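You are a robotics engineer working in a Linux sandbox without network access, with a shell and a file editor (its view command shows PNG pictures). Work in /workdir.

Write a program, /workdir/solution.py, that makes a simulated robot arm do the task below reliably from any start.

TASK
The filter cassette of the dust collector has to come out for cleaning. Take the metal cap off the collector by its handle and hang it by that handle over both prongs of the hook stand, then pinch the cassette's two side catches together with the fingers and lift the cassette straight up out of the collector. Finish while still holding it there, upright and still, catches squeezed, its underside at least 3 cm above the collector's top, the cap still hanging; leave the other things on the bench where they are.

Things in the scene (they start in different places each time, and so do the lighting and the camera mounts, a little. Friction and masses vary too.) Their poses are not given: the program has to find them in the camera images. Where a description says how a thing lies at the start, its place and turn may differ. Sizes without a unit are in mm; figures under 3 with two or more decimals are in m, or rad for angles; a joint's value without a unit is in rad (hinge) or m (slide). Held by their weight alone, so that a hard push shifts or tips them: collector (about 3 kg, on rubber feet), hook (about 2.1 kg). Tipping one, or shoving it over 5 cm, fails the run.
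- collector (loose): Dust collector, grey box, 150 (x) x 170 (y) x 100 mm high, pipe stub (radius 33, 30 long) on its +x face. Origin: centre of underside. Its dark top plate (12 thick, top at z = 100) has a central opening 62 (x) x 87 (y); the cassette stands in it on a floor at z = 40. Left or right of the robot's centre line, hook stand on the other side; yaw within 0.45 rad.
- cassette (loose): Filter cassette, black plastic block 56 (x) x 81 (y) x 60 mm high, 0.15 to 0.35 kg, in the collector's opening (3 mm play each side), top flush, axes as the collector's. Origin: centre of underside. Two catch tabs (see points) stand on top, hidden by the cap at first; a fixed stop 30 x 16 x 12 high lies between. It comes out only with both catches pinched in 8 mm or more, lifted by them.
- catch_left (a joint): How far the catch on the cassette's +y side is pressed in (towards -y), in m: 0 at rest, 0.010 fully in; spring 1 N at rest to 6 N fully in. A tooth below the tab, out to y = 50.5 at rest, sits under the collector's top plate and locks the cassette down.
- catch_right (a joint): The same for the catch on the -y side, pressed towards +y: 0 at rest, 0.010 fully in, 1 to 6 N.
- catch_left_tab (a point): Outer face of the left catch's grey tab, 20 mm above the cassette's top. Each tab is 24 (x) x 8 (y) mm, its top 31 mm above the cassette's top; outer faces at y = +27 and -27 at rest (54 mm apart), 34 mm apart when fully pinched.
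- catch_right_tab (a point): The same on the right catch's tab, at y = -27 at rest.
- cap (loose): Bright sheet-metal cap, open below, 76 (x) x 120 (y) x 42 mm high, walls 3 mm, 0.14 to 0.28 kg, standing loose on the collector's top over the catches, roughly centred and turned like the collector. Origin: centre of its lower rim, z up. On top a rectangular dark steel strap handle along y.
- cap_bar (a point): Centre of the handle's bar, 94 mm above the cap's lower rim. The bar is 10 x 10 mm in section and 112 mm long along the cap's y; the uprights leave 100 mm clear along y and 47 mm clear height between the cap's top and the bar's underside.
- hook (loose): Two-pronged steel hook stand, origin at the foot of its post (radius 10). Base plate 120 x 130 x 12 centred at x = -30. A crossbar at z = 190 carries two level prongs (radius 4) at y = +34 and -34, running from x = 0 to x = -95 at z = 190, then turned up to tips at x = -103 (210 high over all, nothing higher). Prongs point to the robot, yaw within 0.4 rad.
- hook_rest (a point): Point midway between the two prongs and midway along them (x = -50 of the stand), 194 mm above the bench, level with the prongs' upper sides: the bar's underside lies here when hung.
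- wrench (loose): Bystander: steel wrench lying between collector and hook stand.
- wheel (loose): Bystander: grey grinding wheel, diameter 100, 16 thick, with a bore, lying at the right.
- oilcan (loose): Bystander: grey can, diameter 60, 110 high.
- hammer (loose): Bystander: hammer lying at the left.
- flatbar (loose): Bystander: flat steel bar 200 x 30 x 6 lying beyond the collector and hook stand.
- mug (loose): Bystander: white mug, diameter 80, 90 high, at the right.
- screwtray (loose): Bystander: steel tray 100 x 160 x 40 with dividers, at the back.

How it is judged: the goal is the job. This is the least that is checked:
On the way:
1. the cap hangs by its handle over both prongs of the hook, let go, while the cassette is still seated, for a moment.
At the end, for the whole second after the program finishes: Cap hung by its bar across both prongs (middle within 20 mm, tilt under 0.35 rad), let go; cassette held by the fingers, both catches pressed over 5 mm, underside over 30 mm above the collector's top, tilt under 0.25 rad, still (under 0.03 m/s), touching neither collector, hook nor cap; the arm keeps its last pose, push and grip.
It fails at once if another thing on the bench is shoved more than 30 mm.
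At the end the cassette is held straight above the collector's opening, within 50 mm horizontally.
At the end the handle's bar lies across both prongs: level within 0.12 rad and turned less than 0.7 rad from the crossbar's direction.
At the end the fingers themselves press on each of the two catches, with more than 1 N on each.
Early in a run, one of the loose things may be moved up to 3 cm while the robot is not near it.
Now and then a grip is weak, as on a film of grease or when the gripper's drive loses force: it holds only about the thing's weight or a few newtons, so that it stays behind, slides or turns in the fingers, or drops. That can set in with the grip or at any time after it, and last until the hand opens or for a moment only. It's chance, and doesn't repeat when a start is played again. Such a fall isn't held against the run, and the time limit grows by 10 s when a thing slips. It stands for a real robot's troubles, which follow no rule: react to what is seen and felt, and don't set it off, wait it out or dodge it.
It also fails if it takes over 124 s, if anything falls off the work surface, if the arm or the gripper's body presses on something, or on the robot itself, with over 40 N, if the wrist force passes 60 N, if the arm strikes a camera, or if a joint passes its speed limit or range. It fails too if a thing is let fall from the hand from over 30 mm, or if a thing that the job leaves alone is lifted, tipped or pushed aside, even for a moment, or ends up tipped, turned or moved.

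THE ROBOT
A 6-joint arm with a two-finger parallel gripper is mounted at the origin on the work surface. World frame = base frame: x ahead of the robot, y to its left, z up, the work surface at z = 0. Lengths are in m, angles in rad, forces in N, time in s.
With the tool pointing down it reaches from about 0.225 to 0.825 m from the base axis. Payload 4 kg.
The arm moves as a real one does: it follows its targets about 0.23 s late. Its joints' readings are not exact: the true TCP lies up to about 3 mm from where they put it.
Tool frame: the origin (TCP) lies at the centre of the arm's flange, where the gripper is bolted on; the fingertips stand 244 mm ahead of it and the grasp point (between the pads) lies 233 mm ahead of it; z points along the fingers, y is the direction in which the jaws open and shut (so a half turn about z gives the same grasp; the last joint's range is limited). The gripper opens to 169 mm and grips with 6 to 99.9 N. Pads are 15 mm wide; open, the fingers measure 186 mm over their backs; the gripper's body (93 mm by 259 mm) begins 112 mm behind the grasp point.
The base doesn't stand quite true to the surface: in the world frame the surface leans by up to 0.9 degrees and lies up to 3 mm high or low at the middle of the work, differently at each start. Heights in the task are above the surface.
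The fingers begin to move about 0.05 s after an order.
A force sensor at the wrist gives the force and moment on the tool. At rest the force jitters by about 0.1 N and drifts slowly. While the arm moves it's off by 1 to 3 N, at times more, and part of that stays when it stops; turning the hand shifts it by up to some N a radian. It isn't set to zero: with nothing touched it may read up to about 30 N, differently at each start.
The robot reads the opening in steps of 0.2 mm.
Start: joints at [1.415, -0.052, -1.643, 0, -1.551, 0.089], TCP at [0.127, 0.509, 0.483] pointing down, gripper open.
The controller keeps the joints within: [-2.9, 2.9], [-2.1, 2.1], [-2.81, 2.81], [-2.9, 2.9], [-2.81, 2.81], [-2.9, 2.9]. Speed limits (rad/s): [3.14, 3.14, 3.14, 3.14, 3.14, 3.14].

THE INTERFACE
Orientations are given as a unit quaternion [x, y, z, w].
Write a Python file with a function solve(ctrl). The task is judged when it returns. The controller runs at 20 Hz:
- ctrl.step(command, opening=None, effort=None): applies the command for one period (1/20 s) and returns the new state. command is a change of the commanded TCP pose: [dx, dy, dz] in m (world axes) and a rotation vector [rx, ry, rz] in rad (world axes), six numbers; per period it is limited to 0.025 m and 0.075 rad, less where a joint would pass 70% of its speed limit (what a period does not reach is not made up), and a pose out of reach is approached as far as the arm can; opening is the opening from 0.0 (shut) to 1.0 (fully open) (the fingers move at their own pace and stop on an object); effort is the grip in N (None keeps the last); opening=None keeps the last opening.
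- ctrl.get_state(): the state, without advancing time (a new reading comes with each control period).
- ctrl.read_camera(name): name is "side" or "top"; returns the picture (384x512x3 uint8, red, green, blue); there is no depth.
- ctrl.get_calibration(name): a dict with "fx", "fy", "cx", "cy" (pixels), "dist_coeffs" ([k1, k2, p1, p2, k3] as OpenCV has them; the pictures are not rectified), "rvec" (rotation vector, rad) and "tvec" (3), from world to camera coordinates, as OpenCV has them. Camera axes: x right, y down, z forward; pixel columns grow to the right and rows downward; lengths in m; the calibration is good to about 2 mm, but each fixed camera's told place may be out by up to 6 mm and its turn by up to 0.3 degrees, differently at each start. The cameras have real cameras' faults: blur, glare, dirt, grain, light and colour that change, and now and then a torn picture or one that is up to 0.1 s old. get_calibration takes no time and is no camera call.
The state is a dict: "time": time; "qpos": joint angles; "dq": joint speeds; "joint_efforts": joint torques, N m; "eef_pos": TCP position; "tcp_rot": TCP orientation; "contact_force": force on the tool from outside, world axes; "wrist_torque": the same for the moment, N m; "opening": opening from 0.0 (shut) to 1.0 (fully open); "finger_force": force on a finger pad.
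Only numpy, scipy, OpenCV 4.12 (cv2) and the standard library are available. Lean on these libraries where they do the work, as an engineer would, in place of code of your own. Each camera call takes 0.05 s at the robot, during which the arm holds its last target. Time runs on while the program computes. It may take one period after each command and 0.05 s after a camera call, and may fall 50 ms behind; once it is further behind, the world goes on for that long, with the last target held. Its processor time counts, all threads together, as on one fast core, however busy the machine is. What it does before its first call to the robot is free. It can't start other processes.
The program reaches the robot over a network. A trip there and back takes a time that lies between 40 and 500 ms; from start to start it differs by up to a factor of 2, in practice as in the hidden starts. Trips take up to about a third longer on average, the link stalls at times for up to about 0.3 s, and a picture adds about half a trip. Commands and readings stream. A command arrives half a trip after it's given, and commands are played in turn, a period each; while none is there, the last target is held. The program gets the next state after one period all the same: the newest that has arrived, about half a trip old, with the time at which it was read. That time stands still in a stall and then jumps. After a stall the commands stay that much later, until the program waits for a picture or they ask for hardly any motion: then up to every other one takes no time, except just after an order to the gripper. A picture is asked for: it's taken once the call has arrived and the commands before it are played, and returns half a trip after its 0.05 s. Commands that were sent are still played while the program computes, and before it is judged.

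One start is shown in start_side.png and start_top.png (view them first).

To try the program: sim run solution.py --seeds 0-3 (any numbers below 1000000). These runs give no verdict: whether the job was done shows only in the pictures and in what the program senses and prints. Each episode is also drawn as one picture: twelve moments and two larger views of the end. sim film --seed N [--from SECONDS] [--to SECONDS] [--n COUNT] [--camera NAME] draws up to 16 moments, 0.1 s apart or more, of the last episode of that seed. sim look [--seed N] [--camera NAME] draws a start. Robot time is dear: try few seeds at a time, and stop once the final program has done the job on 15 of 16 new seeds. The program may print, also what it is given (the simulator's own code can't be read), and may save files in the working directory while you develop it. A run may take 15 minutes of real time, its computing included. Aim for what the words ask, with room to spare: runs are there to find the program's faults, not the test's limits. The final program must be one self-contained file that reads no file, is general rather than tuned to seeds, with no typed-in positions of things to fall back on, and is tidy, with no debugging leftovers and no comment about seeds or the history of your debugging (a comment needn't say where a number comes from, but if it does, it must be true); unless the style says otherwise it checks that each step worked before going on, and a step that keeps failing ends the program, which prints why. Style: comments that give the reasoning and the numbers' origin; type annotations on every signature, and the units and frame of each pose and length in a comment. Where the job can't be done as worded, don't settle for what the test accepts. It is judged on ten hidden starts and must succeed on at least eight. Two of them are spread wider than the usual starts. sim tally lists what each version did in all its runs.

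View /workdir/start_side.png

View /workdir/start_top.png

```bash
cd /workdir; ls -la; sim --help; for c in run film look tally; do sim $c --help; done; nproc; python3 -c "import cv2,scipy,numpy;print(cv2.__version__,scipy.__version__,numpy.__version__)"
```

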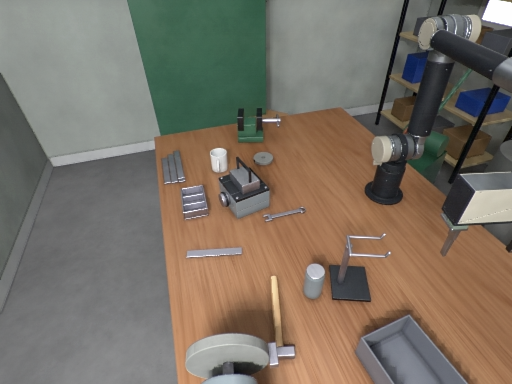

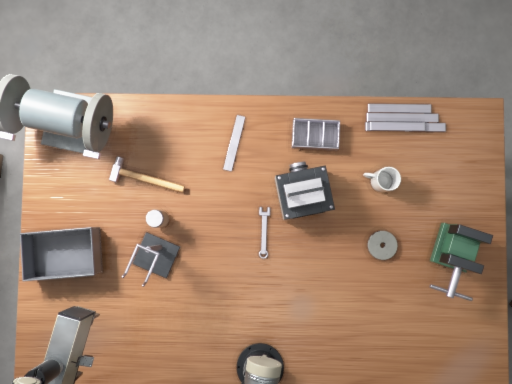

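```text
total 436
drwxr-xr-x  3 agent agent   4096 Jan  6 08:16 .
drwxr-xr-x 23 root  root    4096 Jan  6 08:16 ..
drwxr-xr-x  2 agent agent   4096 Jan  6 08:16 pics
-rw-r--r--  1 agent agent 239941 Jan  1  1970 start_side.png
-rw-r--r--  1 agent agent 190301 Jan  1  1970 start_top.png
usage: sim [-h] {run,look,film,tally} ...

positional arguments:
  {run,look,film,tally}

options:
  -h, --help            show this help message and exit
usage: sim run [-h] [--seeds SEEDS] [--film] program

positional arguments:
  program

options:
  -h, --help     show this help message and exit
  --seeds SEEDS
  --film
usage: sim film [-h] [--seed SEED] [--from START] [--to STOP] [--n N]
                [--camera CAMERA]

options:
  -h, --help       show this help message and exit
  --seed SEED
  --from START
  --to STOP
  --n N
  --camera CAMERA
usage: sim look [-h] [--seed SEED] [--camera CAMERA]

options:
  -h, --help       show this help message and exit
  --seed SEED
  --camera CAMERA
usage: sim tally [-h] [program]

positional arguments:
  program

options:
  -h, --help  show this help message and exit
4
4.12.0 1.16.1 2.3.5
```

```bash
cd /workdir; for s in 0 1 2 3; do sim look --seed $s; done; ls pics; python3 -c "
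import cv2
a=cv2.imread('start_side.png');b=cv2.imread('start_top.png')
cv2.imwrite('/tmp/a.png',cv2.resize(a[130:330,180:420],None,fx=5,fy=5,interpolation=cv2.INTER_CUBIC))
cv2.imwrite('/tmp/b.png',cv2.resize(b[130:310,100:360],None,fx=5,fy=5,interpolation=cv2.INTER_CUBIC))
"
```

View /tmp/a.png

View /tmp/b.png

```text
picture: /workdir/pics/look_1.png
picture: /workdir/pics/look_2.png
picture: /workdir/pics/look_3.png
picture: /workdir/pics/look_4.png
look_1.png
look_2.png
look_3.png
look_4.png
```

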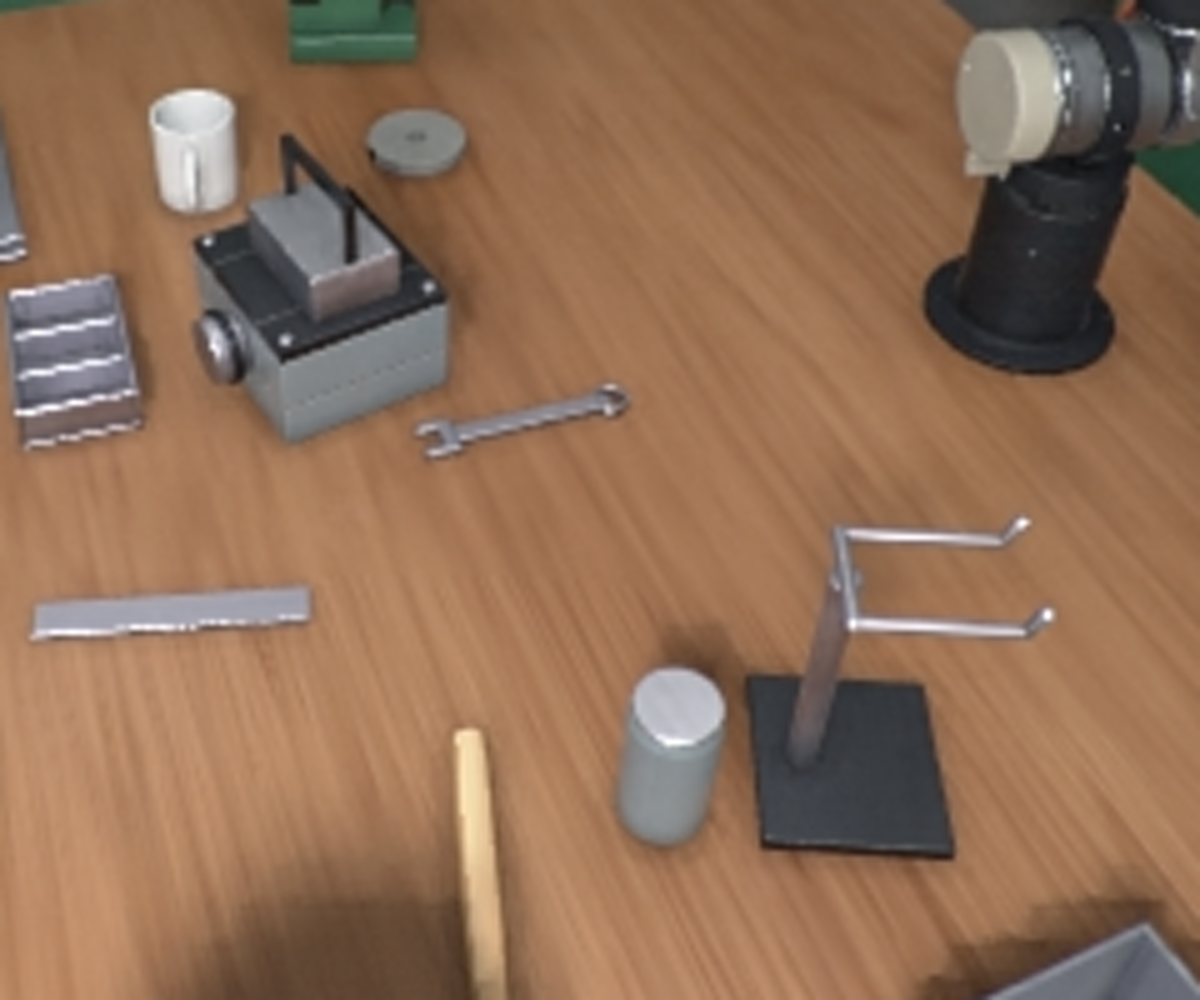

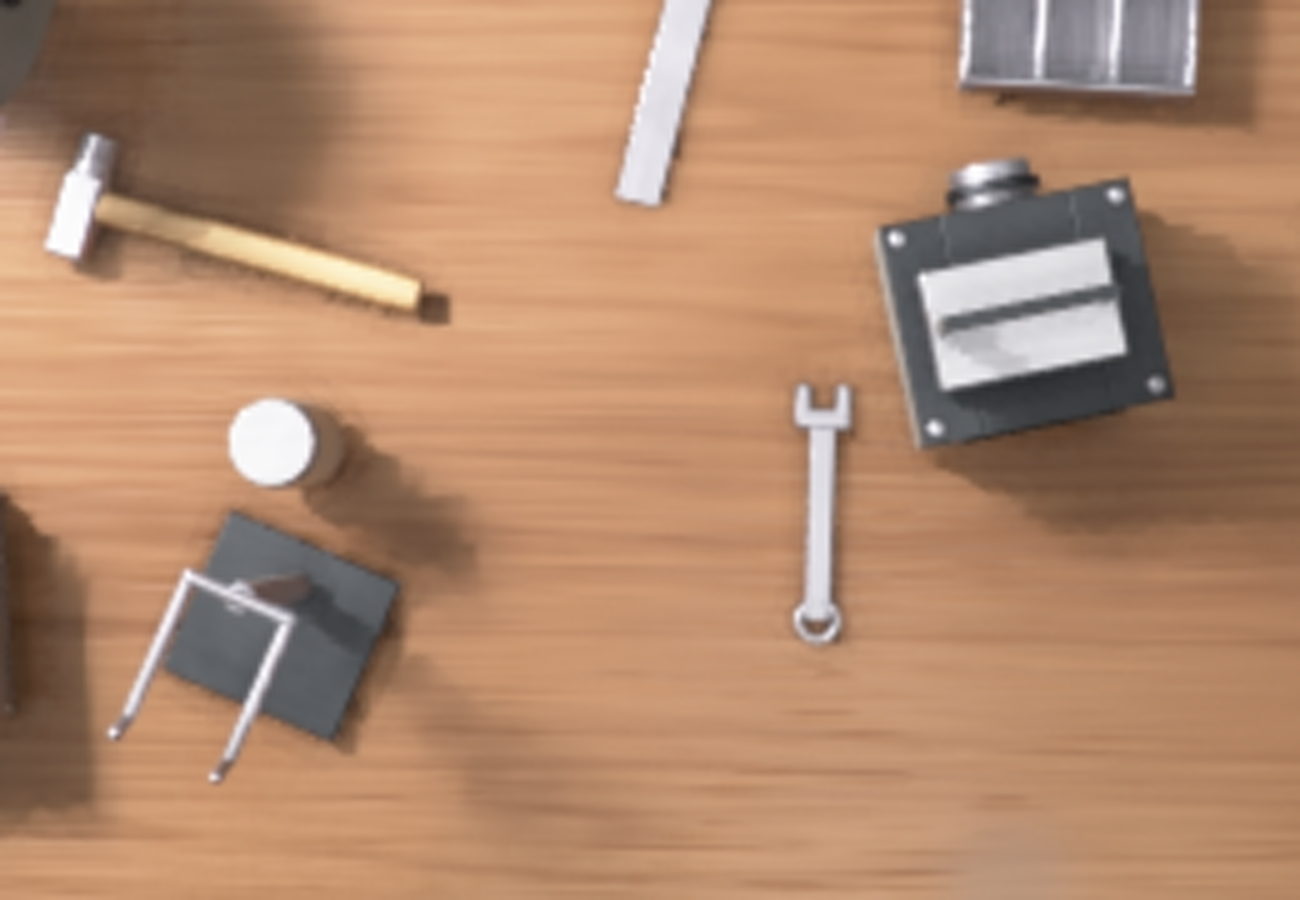

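```bash
cd /workdir; python3 -c "
import cv2,numpy as np
I=[cv2.imread(f'pics/look_{i}.png') for i in (1,2,3,4)]
print(I[0].shape)
cv2.imwrite('/tmp/a.png',np.vstack(I))
"
```

View /tmp/a.png

```text
(384, 512, 3)
```

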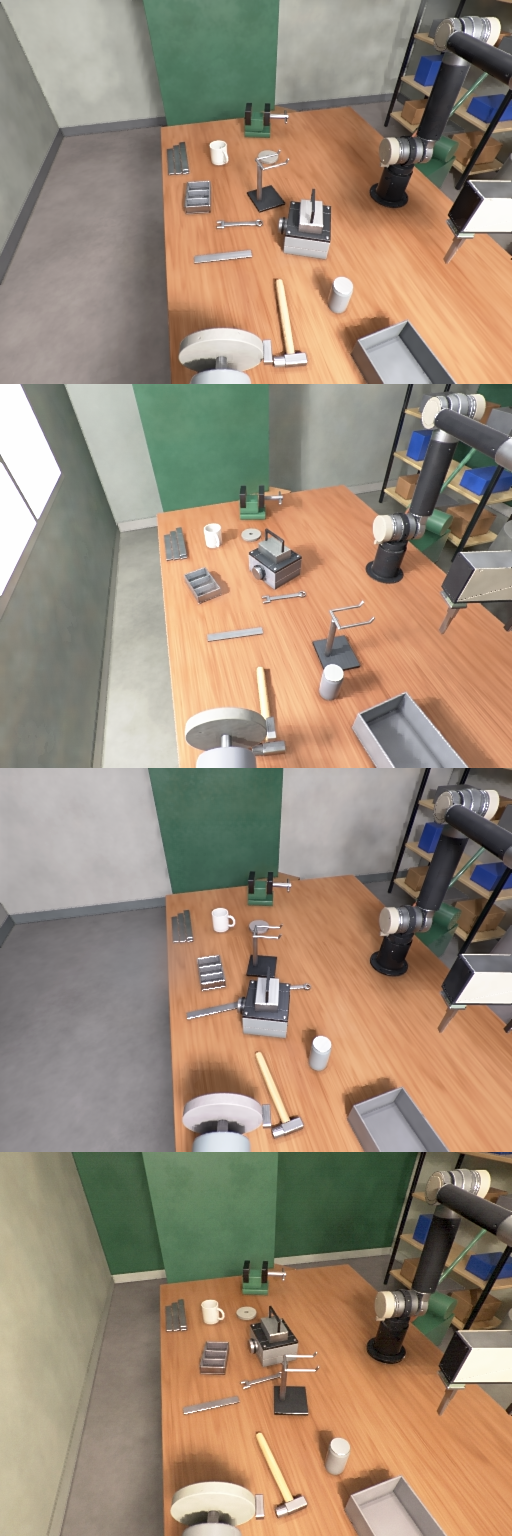

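```bash
mkdir -p /workdir/dev/data; cd /workdir; cat > dev/probe0.py <<'E'
import pickle,glob,numpy as np
def solve(ctrl):
    n=len(glob.glob('/workdir/dev/data/s*.pkl'))
    d={'cal':{c:ctrl.get_calibration(c) for c in('side','top')},'side':[],'top':[],'t':[]}
    for i in range(2):
        for c in('side','top'):
            d[c].append(ctrl.read_camera(c)); d['t'].append(ctrl.get_state()['time'])
    d['state']=ctrl.get_state()
    print(d['t'])
    if n<2: print(d['cal'],d['state'])
    pickle.dump(d,open(f'/workdir/dev/data/s{n:02d}.pkl','wb'))
E
time sim run dev/probe0.py --seeds 0-1; ls dev/data pics
```

```text
seed 0: ran (3.76 s)
  peaks (forces smoothed over 0.04 s; joint_speed as a share of its limit): {'wrist_N': 0.02, 'joint_speed': 0.0}
  printed:
    [0.425, 1.0167, 1.6667, 2.275]
    {'side': {'fx': 312.56, 'fy': 312.12, 'cx': 259.212, 'cy': 193.892, 'dist_coeffs': array([-0.05513,  0.06234, -0.00062,  0.00087, -0.02063]), 'rvec': array([ 0.3369182 ,  2.73665671, -1.23204378]), 'tvec': array([0.55912337, 0.00515921, 1.35430793])}, 'top': {'fx': 486.6346666666667, 'fy': 486.12266666666665, 'cx': 252.25733333333332, 'cy': 194.01733333333334, 'dist_coeffs': array([0., 0., 0., 0., 0.]), 'rvec': array([ 2.17023572, -2.1868654 ,  0.07690957]), 'tvec': array([0.0153012 , 0.59038269, 1.63568628])}} {'time': 2.275, 'qpos': array([ 1.4144309 , -0.05254824, -1.64320296,  0.00353407, -1.54919545,
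            0.08878466]), 'dq': array([-4.40572063e-05,  3.90308537e-04,  3.68279841e-05,  2.72209292e-04,
           -1.01637581e-04, -1.23218059e-05]), 'joint_efforts': array([-1.59494194e-02, -2.51535639e+01,  2.66721706e+01, -1.38073716e+00,
           -4.02281825e-02,  1.56479431e-01]), 'eef_pos': array([0.12692885, 0.5096039 , 0.48254365]), 'tcp_rot': array([ 7.88279192e-01,  6.15314583e-01, -5.69774109e-04, -1.88559740e-03]), 'contact_force': array([  8.98130482,  17.33627621, -28.97193983]), 'wrist_torque': array([ 0.43879134, -0.55050007, -0.18635737]), 'finger_force': 0.0, 'opening': 1.0004021764845044}
seed 1: ran (3.23 s)
  peaks (forces smoothed over 0.04 s; joint_speed as a share of its limit): {'wrist_N': 0.03, 'joint_speed': 0.0}
  printed:
    [0.3333, 0.8167, 1.3, 1.7833]
    {'side': {'fx': 312.56, 'fy': 312.12, 'cx': 259.212, 'cy': 193.892, 'dist_coeffs': array([-0.05513,  0.06234, -0.00062,  0.00087, -0.02063]), 'rvec': array([ 0.39699658,  2.73195904, -1.24332263]), 'tvec': array([ 0.5506878 , -0.02554251,  1.37839337])}, 'top': {'fx': 486.6346666666667, 'fy': 486.12266666666665, 'cx': 252.25733333333332, 'cy': 194.01733333333334, 'dist_coeffs': array([0., 0., 0., 0., 0.]), 'rvec': array([ 2.16148386, -2.20573256,  0.07711798]), 'tvec': array([0.0393676 , 0.58592074, 1.65827446])}} {'time': 1.7833, 'qpos': array([ 1.41632178, -0.0525042 , -1.64534731,  0.00342286, -1.55082365,
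            0.08730338]), 'dq': array([ 7.62707163e-05,  5.17866792e-05, -1.94328085e-04, -1.63358776e-04,
            7.37246093e-04, -4.08421851e-04]), 'joint_efforts': array([-3.81430853e-01, -2.46509582e+01,  2.22036518e+01, -1.31536307e+00,
           -1.42517102e-02, -7.10461842e-02]), 'eef_pos': array([0.12589371, 0.50927876, 0.48135943]), 'tcp_rot': array([ 7.87240138e-01,  6.16643302e-01, -1.92610274e-03, -5.41570307e-04]), 'contact_force': array([  2.57086464, -16.35814484,  -7.41480858]), 'wrist_torque': array([-0.18522404,  0.04063362, -0.17898005]), 'finger_force': 0.0, 'opening': 1.0004021764845044}
2 run
dev/data:
s00.pkl

pics:
look_1.png
look_2.png
look_3.png
look_4.png

real	0m6.566s
user	0m0.038s
sys	0m0.005s
```

```bash
cd /workdir; rm dev/data/*; cat > dev/probe0.py <<'E'
import pickle,numpy as np
def solve(ctrl):
    d={'cal':{c:ctrl.get_calibration(c) for c in('side','top')},'side':[],'top':[]}
    for c in('side','top'):
        d[c].append(ctrl.read_camera(c))
    tag='%05d'%(abs(d['cal']['top']['tvec'][2])*1e7%1e5)
    print(tag, ctrl.get_state()['time'])
    pickle.dump(d,open(f'/workdir/dev/data/s{tag}.pkl','wb'))
E
sim run dev/probe0.py --seeds 0-15 | grep -v peaks | paste - - - ; ls dev/data; sim tally
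```

```text
seed 0: ran (2.51 s)	  printed:	    56862 1.0167
seed 1: ran (2.26 s)	  printed:	    82744 0.8167
seed 2: ran (2.7 s)	  printed:	    50703 1.1833
seed 3: ran (2.44 s)	  printed:	    93365 0.975
seed 4: ran (2.42 s)	  printed:	    09547 0.95
seed 5: ran (2.28 s)	  printed:	    71206 0.8333
seed 6: ran (2.27 s)	  printed:	    14783 0.825
seed 7: ran (2.53 s)	  printed:	    06198 1.0333
seed 8: ran (2.38 s)	  printed:	    93583 0.925
seed 9: ran (2.63 s)	  printed:	    01608 1.1333
seed 10: ran (2.81 s)	  printed:	    73006 1.2833
seed 11: ran (2.41 s)	  printed:	    84990 0.9167
seed 12: ran (2.32 s)	  printed:	    46642 0.8667
seed 13: ran (2.86 s)	  printed:	    24248 1.3167
seed 14: ran (2.56 s)	  printed:	    13904 1.0667
seed 15: ran (2.51 s)	  printed:	    82367 1.0167
16 run		
s01608.pkl
s06198.pkl
s09547.pkl
s13904.pkl
s14783.pkl
s24248.pkl
s46642.pkl
s50703.pkl
s56862.pkl
s71206.pkl
s73006.pkl
s82367.pkl
s82744.pkl
s84990.pkl
s93365.pkl
s93583.pkl
version 1, dev/probe0.py: 2 runs, on seeds 0-1; peak wrist force 0 N, highest fall 0 mm, largest shift of a thing to be left alone 0 mm
version 2, dev/probe0.py: 16 runs, on seeds 0-15; peak wrist force 0 N, highest fall 0 mm, largest shift of a thing to be left alone 0 mm
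The program as it stands hasn't run.
```

```bash
cd /workdir/dev/data; i=0; for t in 56862 82744 50703 93365 09547 71206 14783 06198 93583 01608 73006 84990 46642 24248 13904 82367; do mv s$t.pkl seed$(printf %02d $i).pkl; i=$((i+1)); done; python3 -c "
import cv2,numpy as np,pickle,glob
T=[];S=[]
for f in sorted(glob.glob('seed*.pkl')):
    d=pickle.load(open(f,'rb'))
    for c in ('top','side'):
        k=d['cal'][c];R=cv2.Rodrigues(k['rvec'])[0];print(c,(-R.T@k['tvec']).round(3),R[2].round(2),end=' ')
    print()
    T.append(cv2.resize(d['top'][0][120:320,110:400,::-1],None,fx=1.7,fy=1.7,interpolation=cv2.INTER_CUBIC))
    S.append(cv2.resize(d['side'][0][120:320,150:440,::-1],None,fx=1.7,fy=1.7,interpolation=cv2.INTER_CUBIC))
cv2.imwrite('/tmp/a.png',np.vstack([np.hstack(T[i:i+4]) for i in range(0,16,4)]))
cv2.imwrite('/tmp/b.png',np.vstack([np.hstack(S[i:i+4]) for i in range(0,16,4)]))
"
```

View /tmp/a.png

View /tmp/b.png

```text
top [ 0.462 -0.     1.677] [ 0.08  0.01 -1.  ] side [0.812 0.836 0.888] [-0.2  -0.72 -0.66] 
top [0.465 0.026 1.696] [ 0.07  0.   -1.  ] side [0.822 0.858 0.889] [-0.21 -0.72 -0.66] 
top [0.451 0.024 1.7  ] [ 0.09 -0.01 -1.  ] side [0.805 0.852 0.924] [-0.18 -0.72 -0.67] 
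top [0.443 0.017 1.697] [ 0.07  0.01 -1.  ] side [0.778 0.863 0.884] [-0.19 -0.74 -0.64] 
top [0.46  0.016 1.702] [ 0.08  0.01 -1.  ] side [0.835 0.833 0.906] [-0.24 -0.71 -0.66] 
top [0.455 0.015 1.685] [ 0.07 -0.   -1.  ] side [0.795 0.842 0.908] [-0.19 -0.73 -0.66] 
top [0.499 0.006 1.692] [ 0.06  0.   -1.  ] side [0.821 0.841 0.894] [-0.22 -0.73 -0.64] 
top [ 0.429 -0.005  1.679] [ 0.09  0.02 -1.  ] side [0.787 0.828 0.912] [-0.19 -0.7  -0.69] 
top [0.485 0.035 1.691] [ 0.06 -0.02 -1.  ] side [0.831 0.846 0.915] [-0.22 -0.72 -0.66] 
top [0.472 0.033 1.7  ] [ 0.07 -0.01 -1.  ] side [0.834 0.864 0.894] [-0.21 -0.72 -0.66] 
top [0.498 0.005 1.708] [ 0.04  0.   -1.  ] side [0.838 0.857 0.922] [-0.21 -0.72 -0.66] 
top [0.441 0.025 1.702] [ 0.08  0.   -1.  ] side [0.813 0.846 0.916] [-0.22 -0.7  -0.68] 
top [0.447 0.043 1.688] [ 0.08 -0.02 -1.  ] side [0.786 0.868 0.909] [-0.17 -0.72 -0.67] 
top [0.493 0.015 1.703] [ 0.06  0.01 -1.  ] side [0.806 0.846 0.911] [-0.2  -0.72 -0.66] 
top [0.464 0.033 1.692] [ 0.06 -0.01 -1.  ] side [0.797 0.845 0.894] [-0.19 -0.74 -0.65] 
top [0.447 0.009 1.697] [ 0.08  0.02 -1.  ] side [0.804 0.844 0.917] [-0.19 -0.71 -0.68]
```

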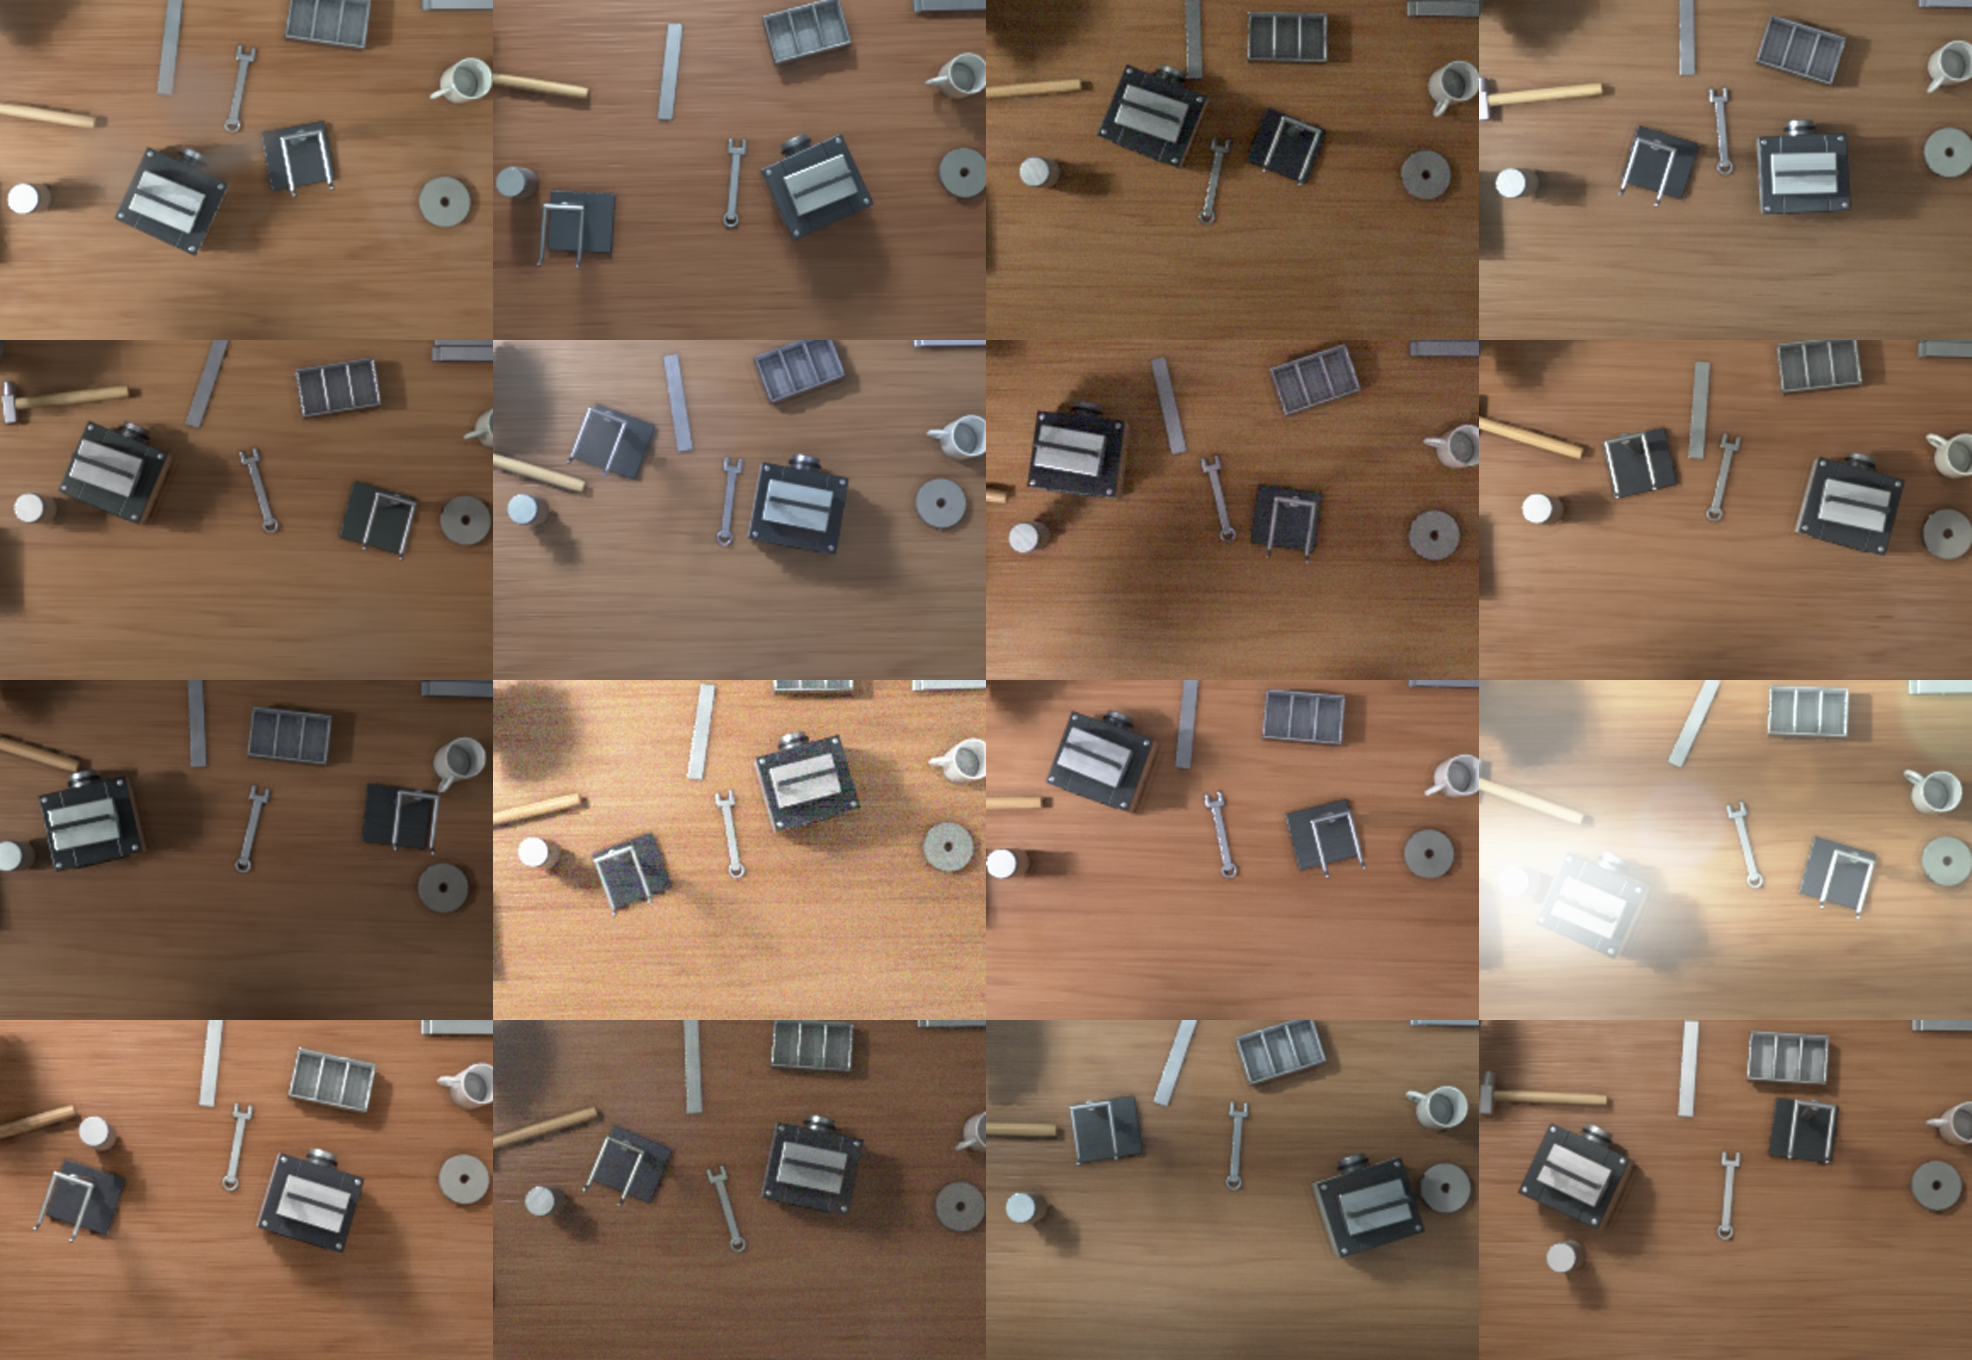

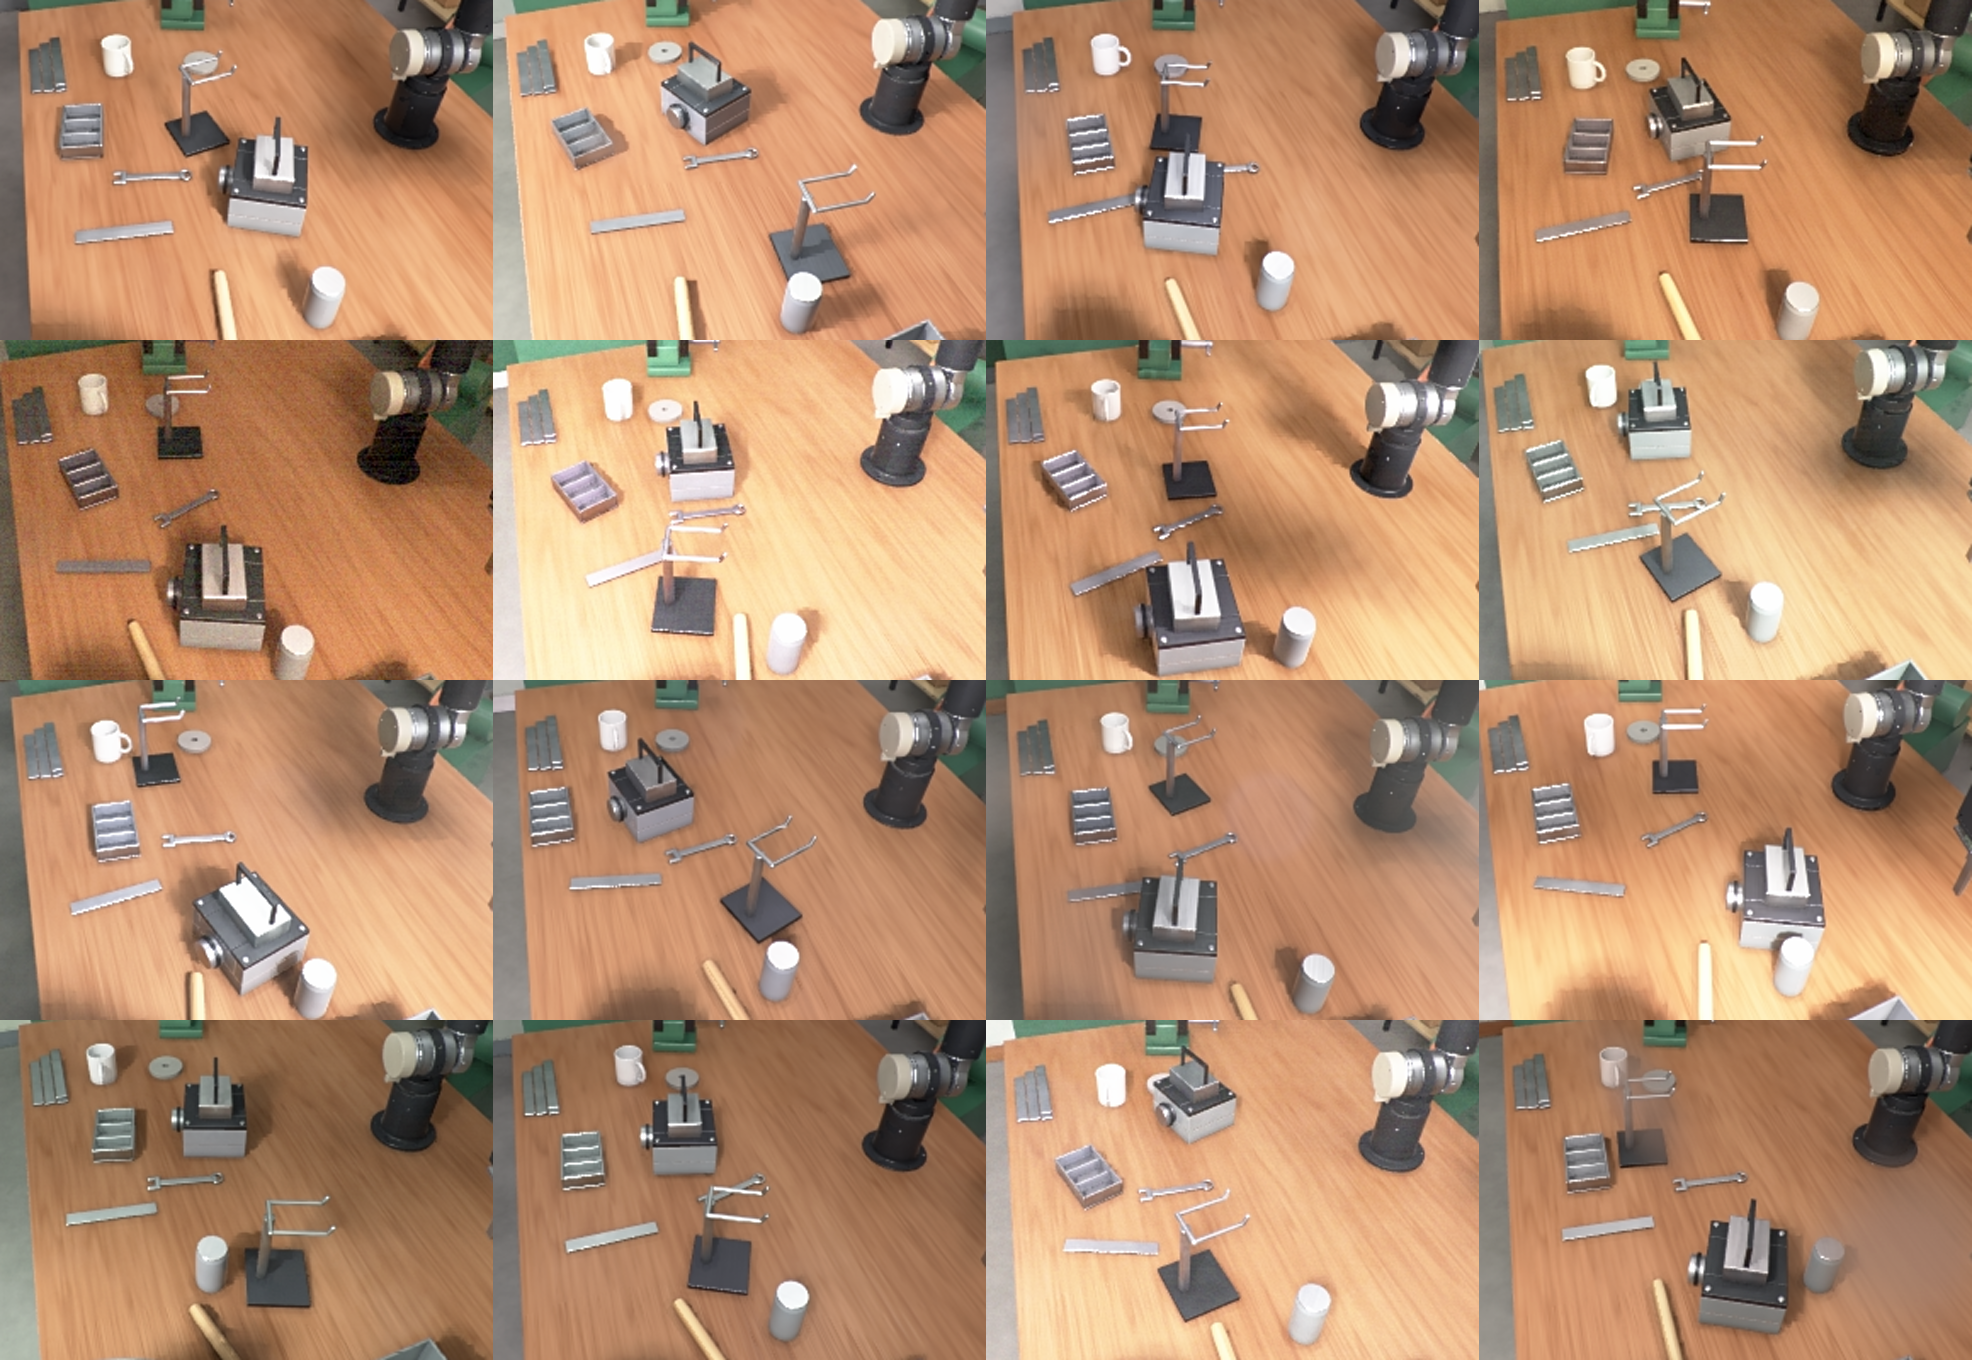

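```bash
cd /workdir; cat > dev/probe1.py <<'E'
import pickle,numpy as np
from scipy.spatial.transform import Rotation as Ro
def solve(ctrl):
    d={'cal':{c:ctrl.get_calibration(c) for c in('side','top')},'shots':[],'log':[]}
    s=ctrl.get_state(); P=[s['eef_pos'].copy(),Ro.from_quat(s['tcp_rot'])]
    def step(c,o=None,e=None):
        s=ctrl.step(c,o,e); s=dict(s); s['cmd']=P[0].copy(); d['log'].append(s); return s
    def go(p,yaw,T,o=None):
        R=Ro.from_euler('z',yaw)*Ro.from_euler('x',np.pi)
        dp=np.array(p)-P[0]; dr=(R*P[1].inv()).as_rotvec(); n=int(T*20)
        u=np.linspace(0,1,n+1); u=u**3*(10-15*u+6*u*u)
        for k in np.diff(u):
            P[0]=P[0]+k*dp; step(np.r_[k*dp,k*dr],o)
        P[1]=R
        for i in range(20): s=step(np.zeros(6))
        print(np.round(s['eef_pos']-p,4),(Ro.from_quat(s['tcp_rot'])*R.inv()).as_rotvec().round(4),s['contact_force'].round(2),s['qpos'].round(2),s['opening'])
        d['shots'].append({'side':ctrl.read_camera('side'),'top':ctrl.read_camera('top'),'state':ctrl.get_state()})
    go([0.35,0.3,0.50],np.pi/2,2,0.4)
    go([0.5,0.2,0.50],np.pi/2,1.5,0.06)
    go([0.5,-0.2,0.50],np.pi/2,2,0.4)
    go([0.5,-0.2,0.50],0,2.2,0.4)
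    pickle.dump(d,open(f'/workdir/dev/data/hand.pkl','wb'))
E
sim run dev/probe1.py --seeds 3; cd dev/data;  python3 -c "
import cv2,numpy as np,pickle
d=pickle.load(open('hand.pkl','rb'))
T=[cv2.resize(s['top'][60:384,90:420,::-1],None,fx=1.5,fy=1.5,interpolation=cv2.INTER_CUBIC) for s in d['shots']]
S=[cv2.resize(s['side'][0:324,150:480,::-1],None,fx=1.5,fy=1.5,interpolation=cv2.INTER_CUBIC) for s in d['shots']]
cv2.imwrite('/tmp/a.png',np.vstack([np.hstack(T),np.hstack(S)]))
for s in d['log'][58:112:2]: print(round(s['time'],3),s['cmd'].round(4),s['eef_pos'].round(4),s['contact_force'].round(2),round(s['opening']*169,1),s['finger_force'])
"; ls ../../pics
```

View /tmp/a.png

```text
seed 3: ran (17.72 s)
  peaks (forces smoothed over 0.04 s; joint_speed as a share of its limit): {'wrist_N': 1.56, 'joint_speed': 0.42}
  printed:
    [ 0.0004 -0.0002  0.0002] [-0.0013 -0.0036  0.0006] [ 7.84 -0.25  0.12] [ 0.81 -0.21 -1.76 -0.   -1.6  -0.76] 0.3999290276792051
    [ 0.0004 -0.0002  0.0003] [-0.0014 -0.0038  0.0006] [7.97 0.24 0.55] [ 0.47 -0.02 -1.58 -0.   -1.58 -1.1 ] 0.06027915779512656
    [0.0011 0.0012 0.0002] [-0.001  -0.0038  0.0034] [ 7.89 -0.18  0.05] [-0.29 -0.02 -1.58  0.   -1.58 -1.87] 0.3999290276792051
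    [ 0.0005 -0.0004  0.0002] [-0.0039  0.0013 -0.0002] [ 7.54 -0.44  0.08] [-0.29 -0.02 -1.58 -0.   -1.58 -0.29] 0.3999290276792051
seed 3 drawn, picture: /workdir/pics/film_19_3.png
1 run
2.775 [0.35 0.3  0.5 ] [0.3504 0.2998 0.5001] [ 7.87 -0.26  0.15] 67.6 0.0
4.05 [0.3501 0.3    0.5   ] [0.3505 0.2997 0.5002] [ 7.84 -0.31  0.22] 67.6 0.0
4.142 [0.3513 0.2991 0.5   ] [0.3505 0.2997 0.5002] [ 7.93 -0.31  0.23] 67.6 0.0
4.242 [0.3553 0.2965 0.5   ] [0.3505 0.2997 0.5002] [ 7.95 -0.24  0.15] 67.6 0.0
4.342 [0.363  0.2913 0.5   ] [0.3505 0.2997 0.5002] [ 7.87 -0.3   0.21] 67.6 0.0
4.442 [0.3745 0.2837 0.5   ] [0.3505 0.2997 0.5002] [ 7.91 -0.35  0.18] 62.1 0.0
4.517 [0.3892 0.2738 0.5   ] [0.3506 0.2996 0.5002] [ 7.76 -0.21  0.1 ] 46.2 0.0
4.642 [0.4065 0.2624 0.5   ] [0.3512 0.2992 0.5003] [7.42 0.27 0.34] 16.8 0.0
4.742 [0.425 0.25  0.5  ] [0.3528 0.2984 0.5003] [7.59 0.11 0.07] 11.0 0.0
4.842 [0.4435 0.2376 0.5   ] [0.3576 0.2952 0.5003] [ 7.09  1.03 -0.54] 10.2 0.0
4.933 [0.4608 0.2262 0.5   ] [0.3652 0.29   0.5003] [ 7.34  0.35 -0.42] 10.2 0.0
5.033 [0.4755 0.2163 0.5   ] [0.3769 0.2823 0.5003] [ 7.95  0.21 -0.72] 10.2 0.0
5.15 [0.487  0.2087 0.5   ] [0.3941 0.271  0.5004] [7.84 0.01 0.58] 10.2 0.0
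5.233 [0.4947 0.2035 0.5   ] [0.4082 0.2618 0.5003] [ 7.48 -1.76  0.79] 10.2 0.0
5.342 [0.4987 0.2009 0.5   ] [0.4274 0.249  0.5003] [ 7.76 -0.14  0.63] 10.2 0.0
5.442 [0.4999 0.2    0.5   ] [0.4453 0.2368 0.5003] [ 8.31 -0.18  1.25] 10.2 0.0
5.533 [0.5 0.2 0.5] [0.4608 0.2256 0.5003] [ 8.17 -0.04  0.03] 10.2 0.0
5.65 [0.5 0.2 0.5] [0.477  0.2147 0.5002] [ 8.99 -0.31  1.13] 10.2 0.0
5.733 [0.5 0.2 0.5] [0.4858 0.2088 0.5002] [ 8.24 -0.53  1.25] 10.2 0.0
5.85 [0.5 0.2 0.5] [0.4941 0.2034 0.5002] [ 8.21 -0.65  0.26] 10.2 0.0
5.95 [0.5 0.2 0.5] [0.4978 0.2011 0.5002] [ 8.49 -0.36  0.19] 10.2 0.0
6.017 [0.5 0.2 0.5] [0.499  0.2004 0.5003] [ 8.1 -0.2  0.1] 10.2 0.0
6.15 [0.5 0.2 0.5] [0.5    0.2    0.5003] [7.9  0.18 0.29] 10.2 0.0
6.242 [0.5 0.2 0.5] [0.5002 0.1999 0.5003] [7.81 0.16 0.61] 10.2 0.0
6.342 [0.5 0.2 0.5] [0.5003 0.1999 0.5003] [7.99 0.12 0.48] 10.2 0.0
6.45 [0.5 0.2 0.5] [0.5004 0.1998 0.5003] [7.93 0.11 0.59] 10.2 0.0
7.725 [0.5    0.1999 0.5   ] [0.5005 0.1997 0.5002] [7.86 0.12 0.68] 10.2 0.0
film_19_3.png
look_1.png
look_2.png
look_3.png
look_4.png
```

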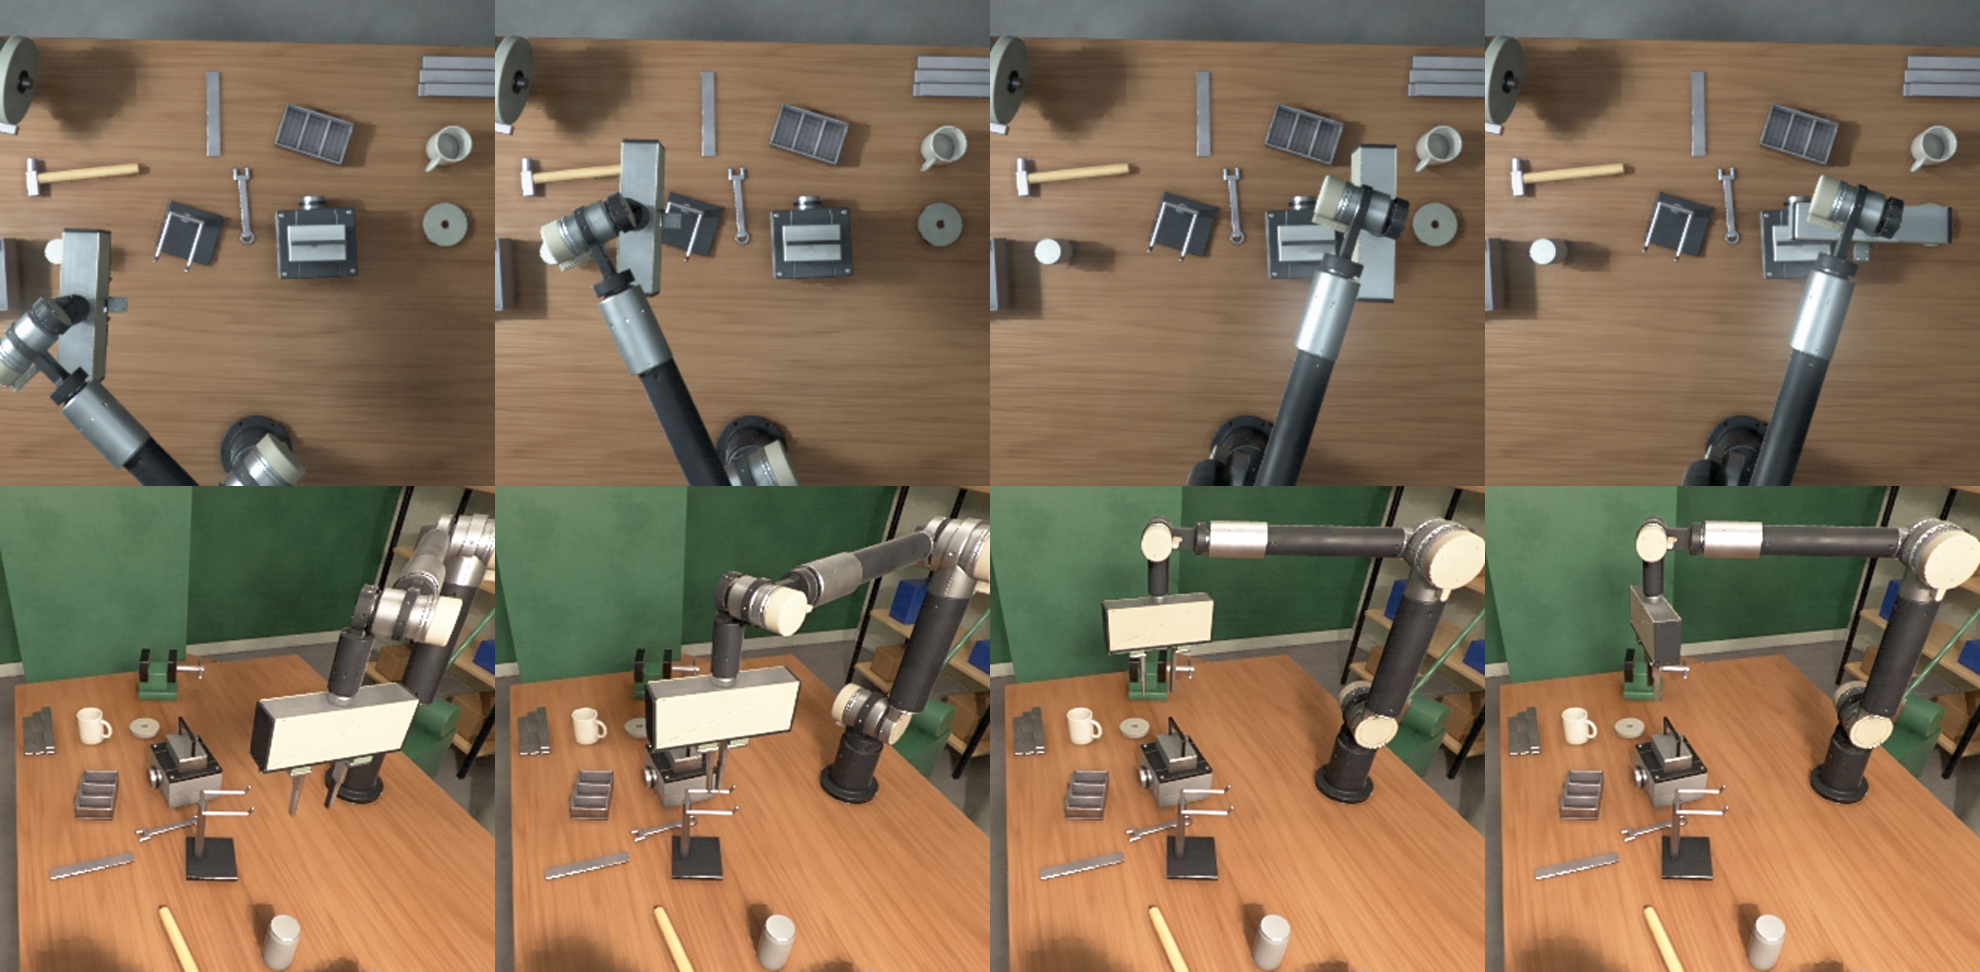

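View /workdir/pics/film_19_3.png

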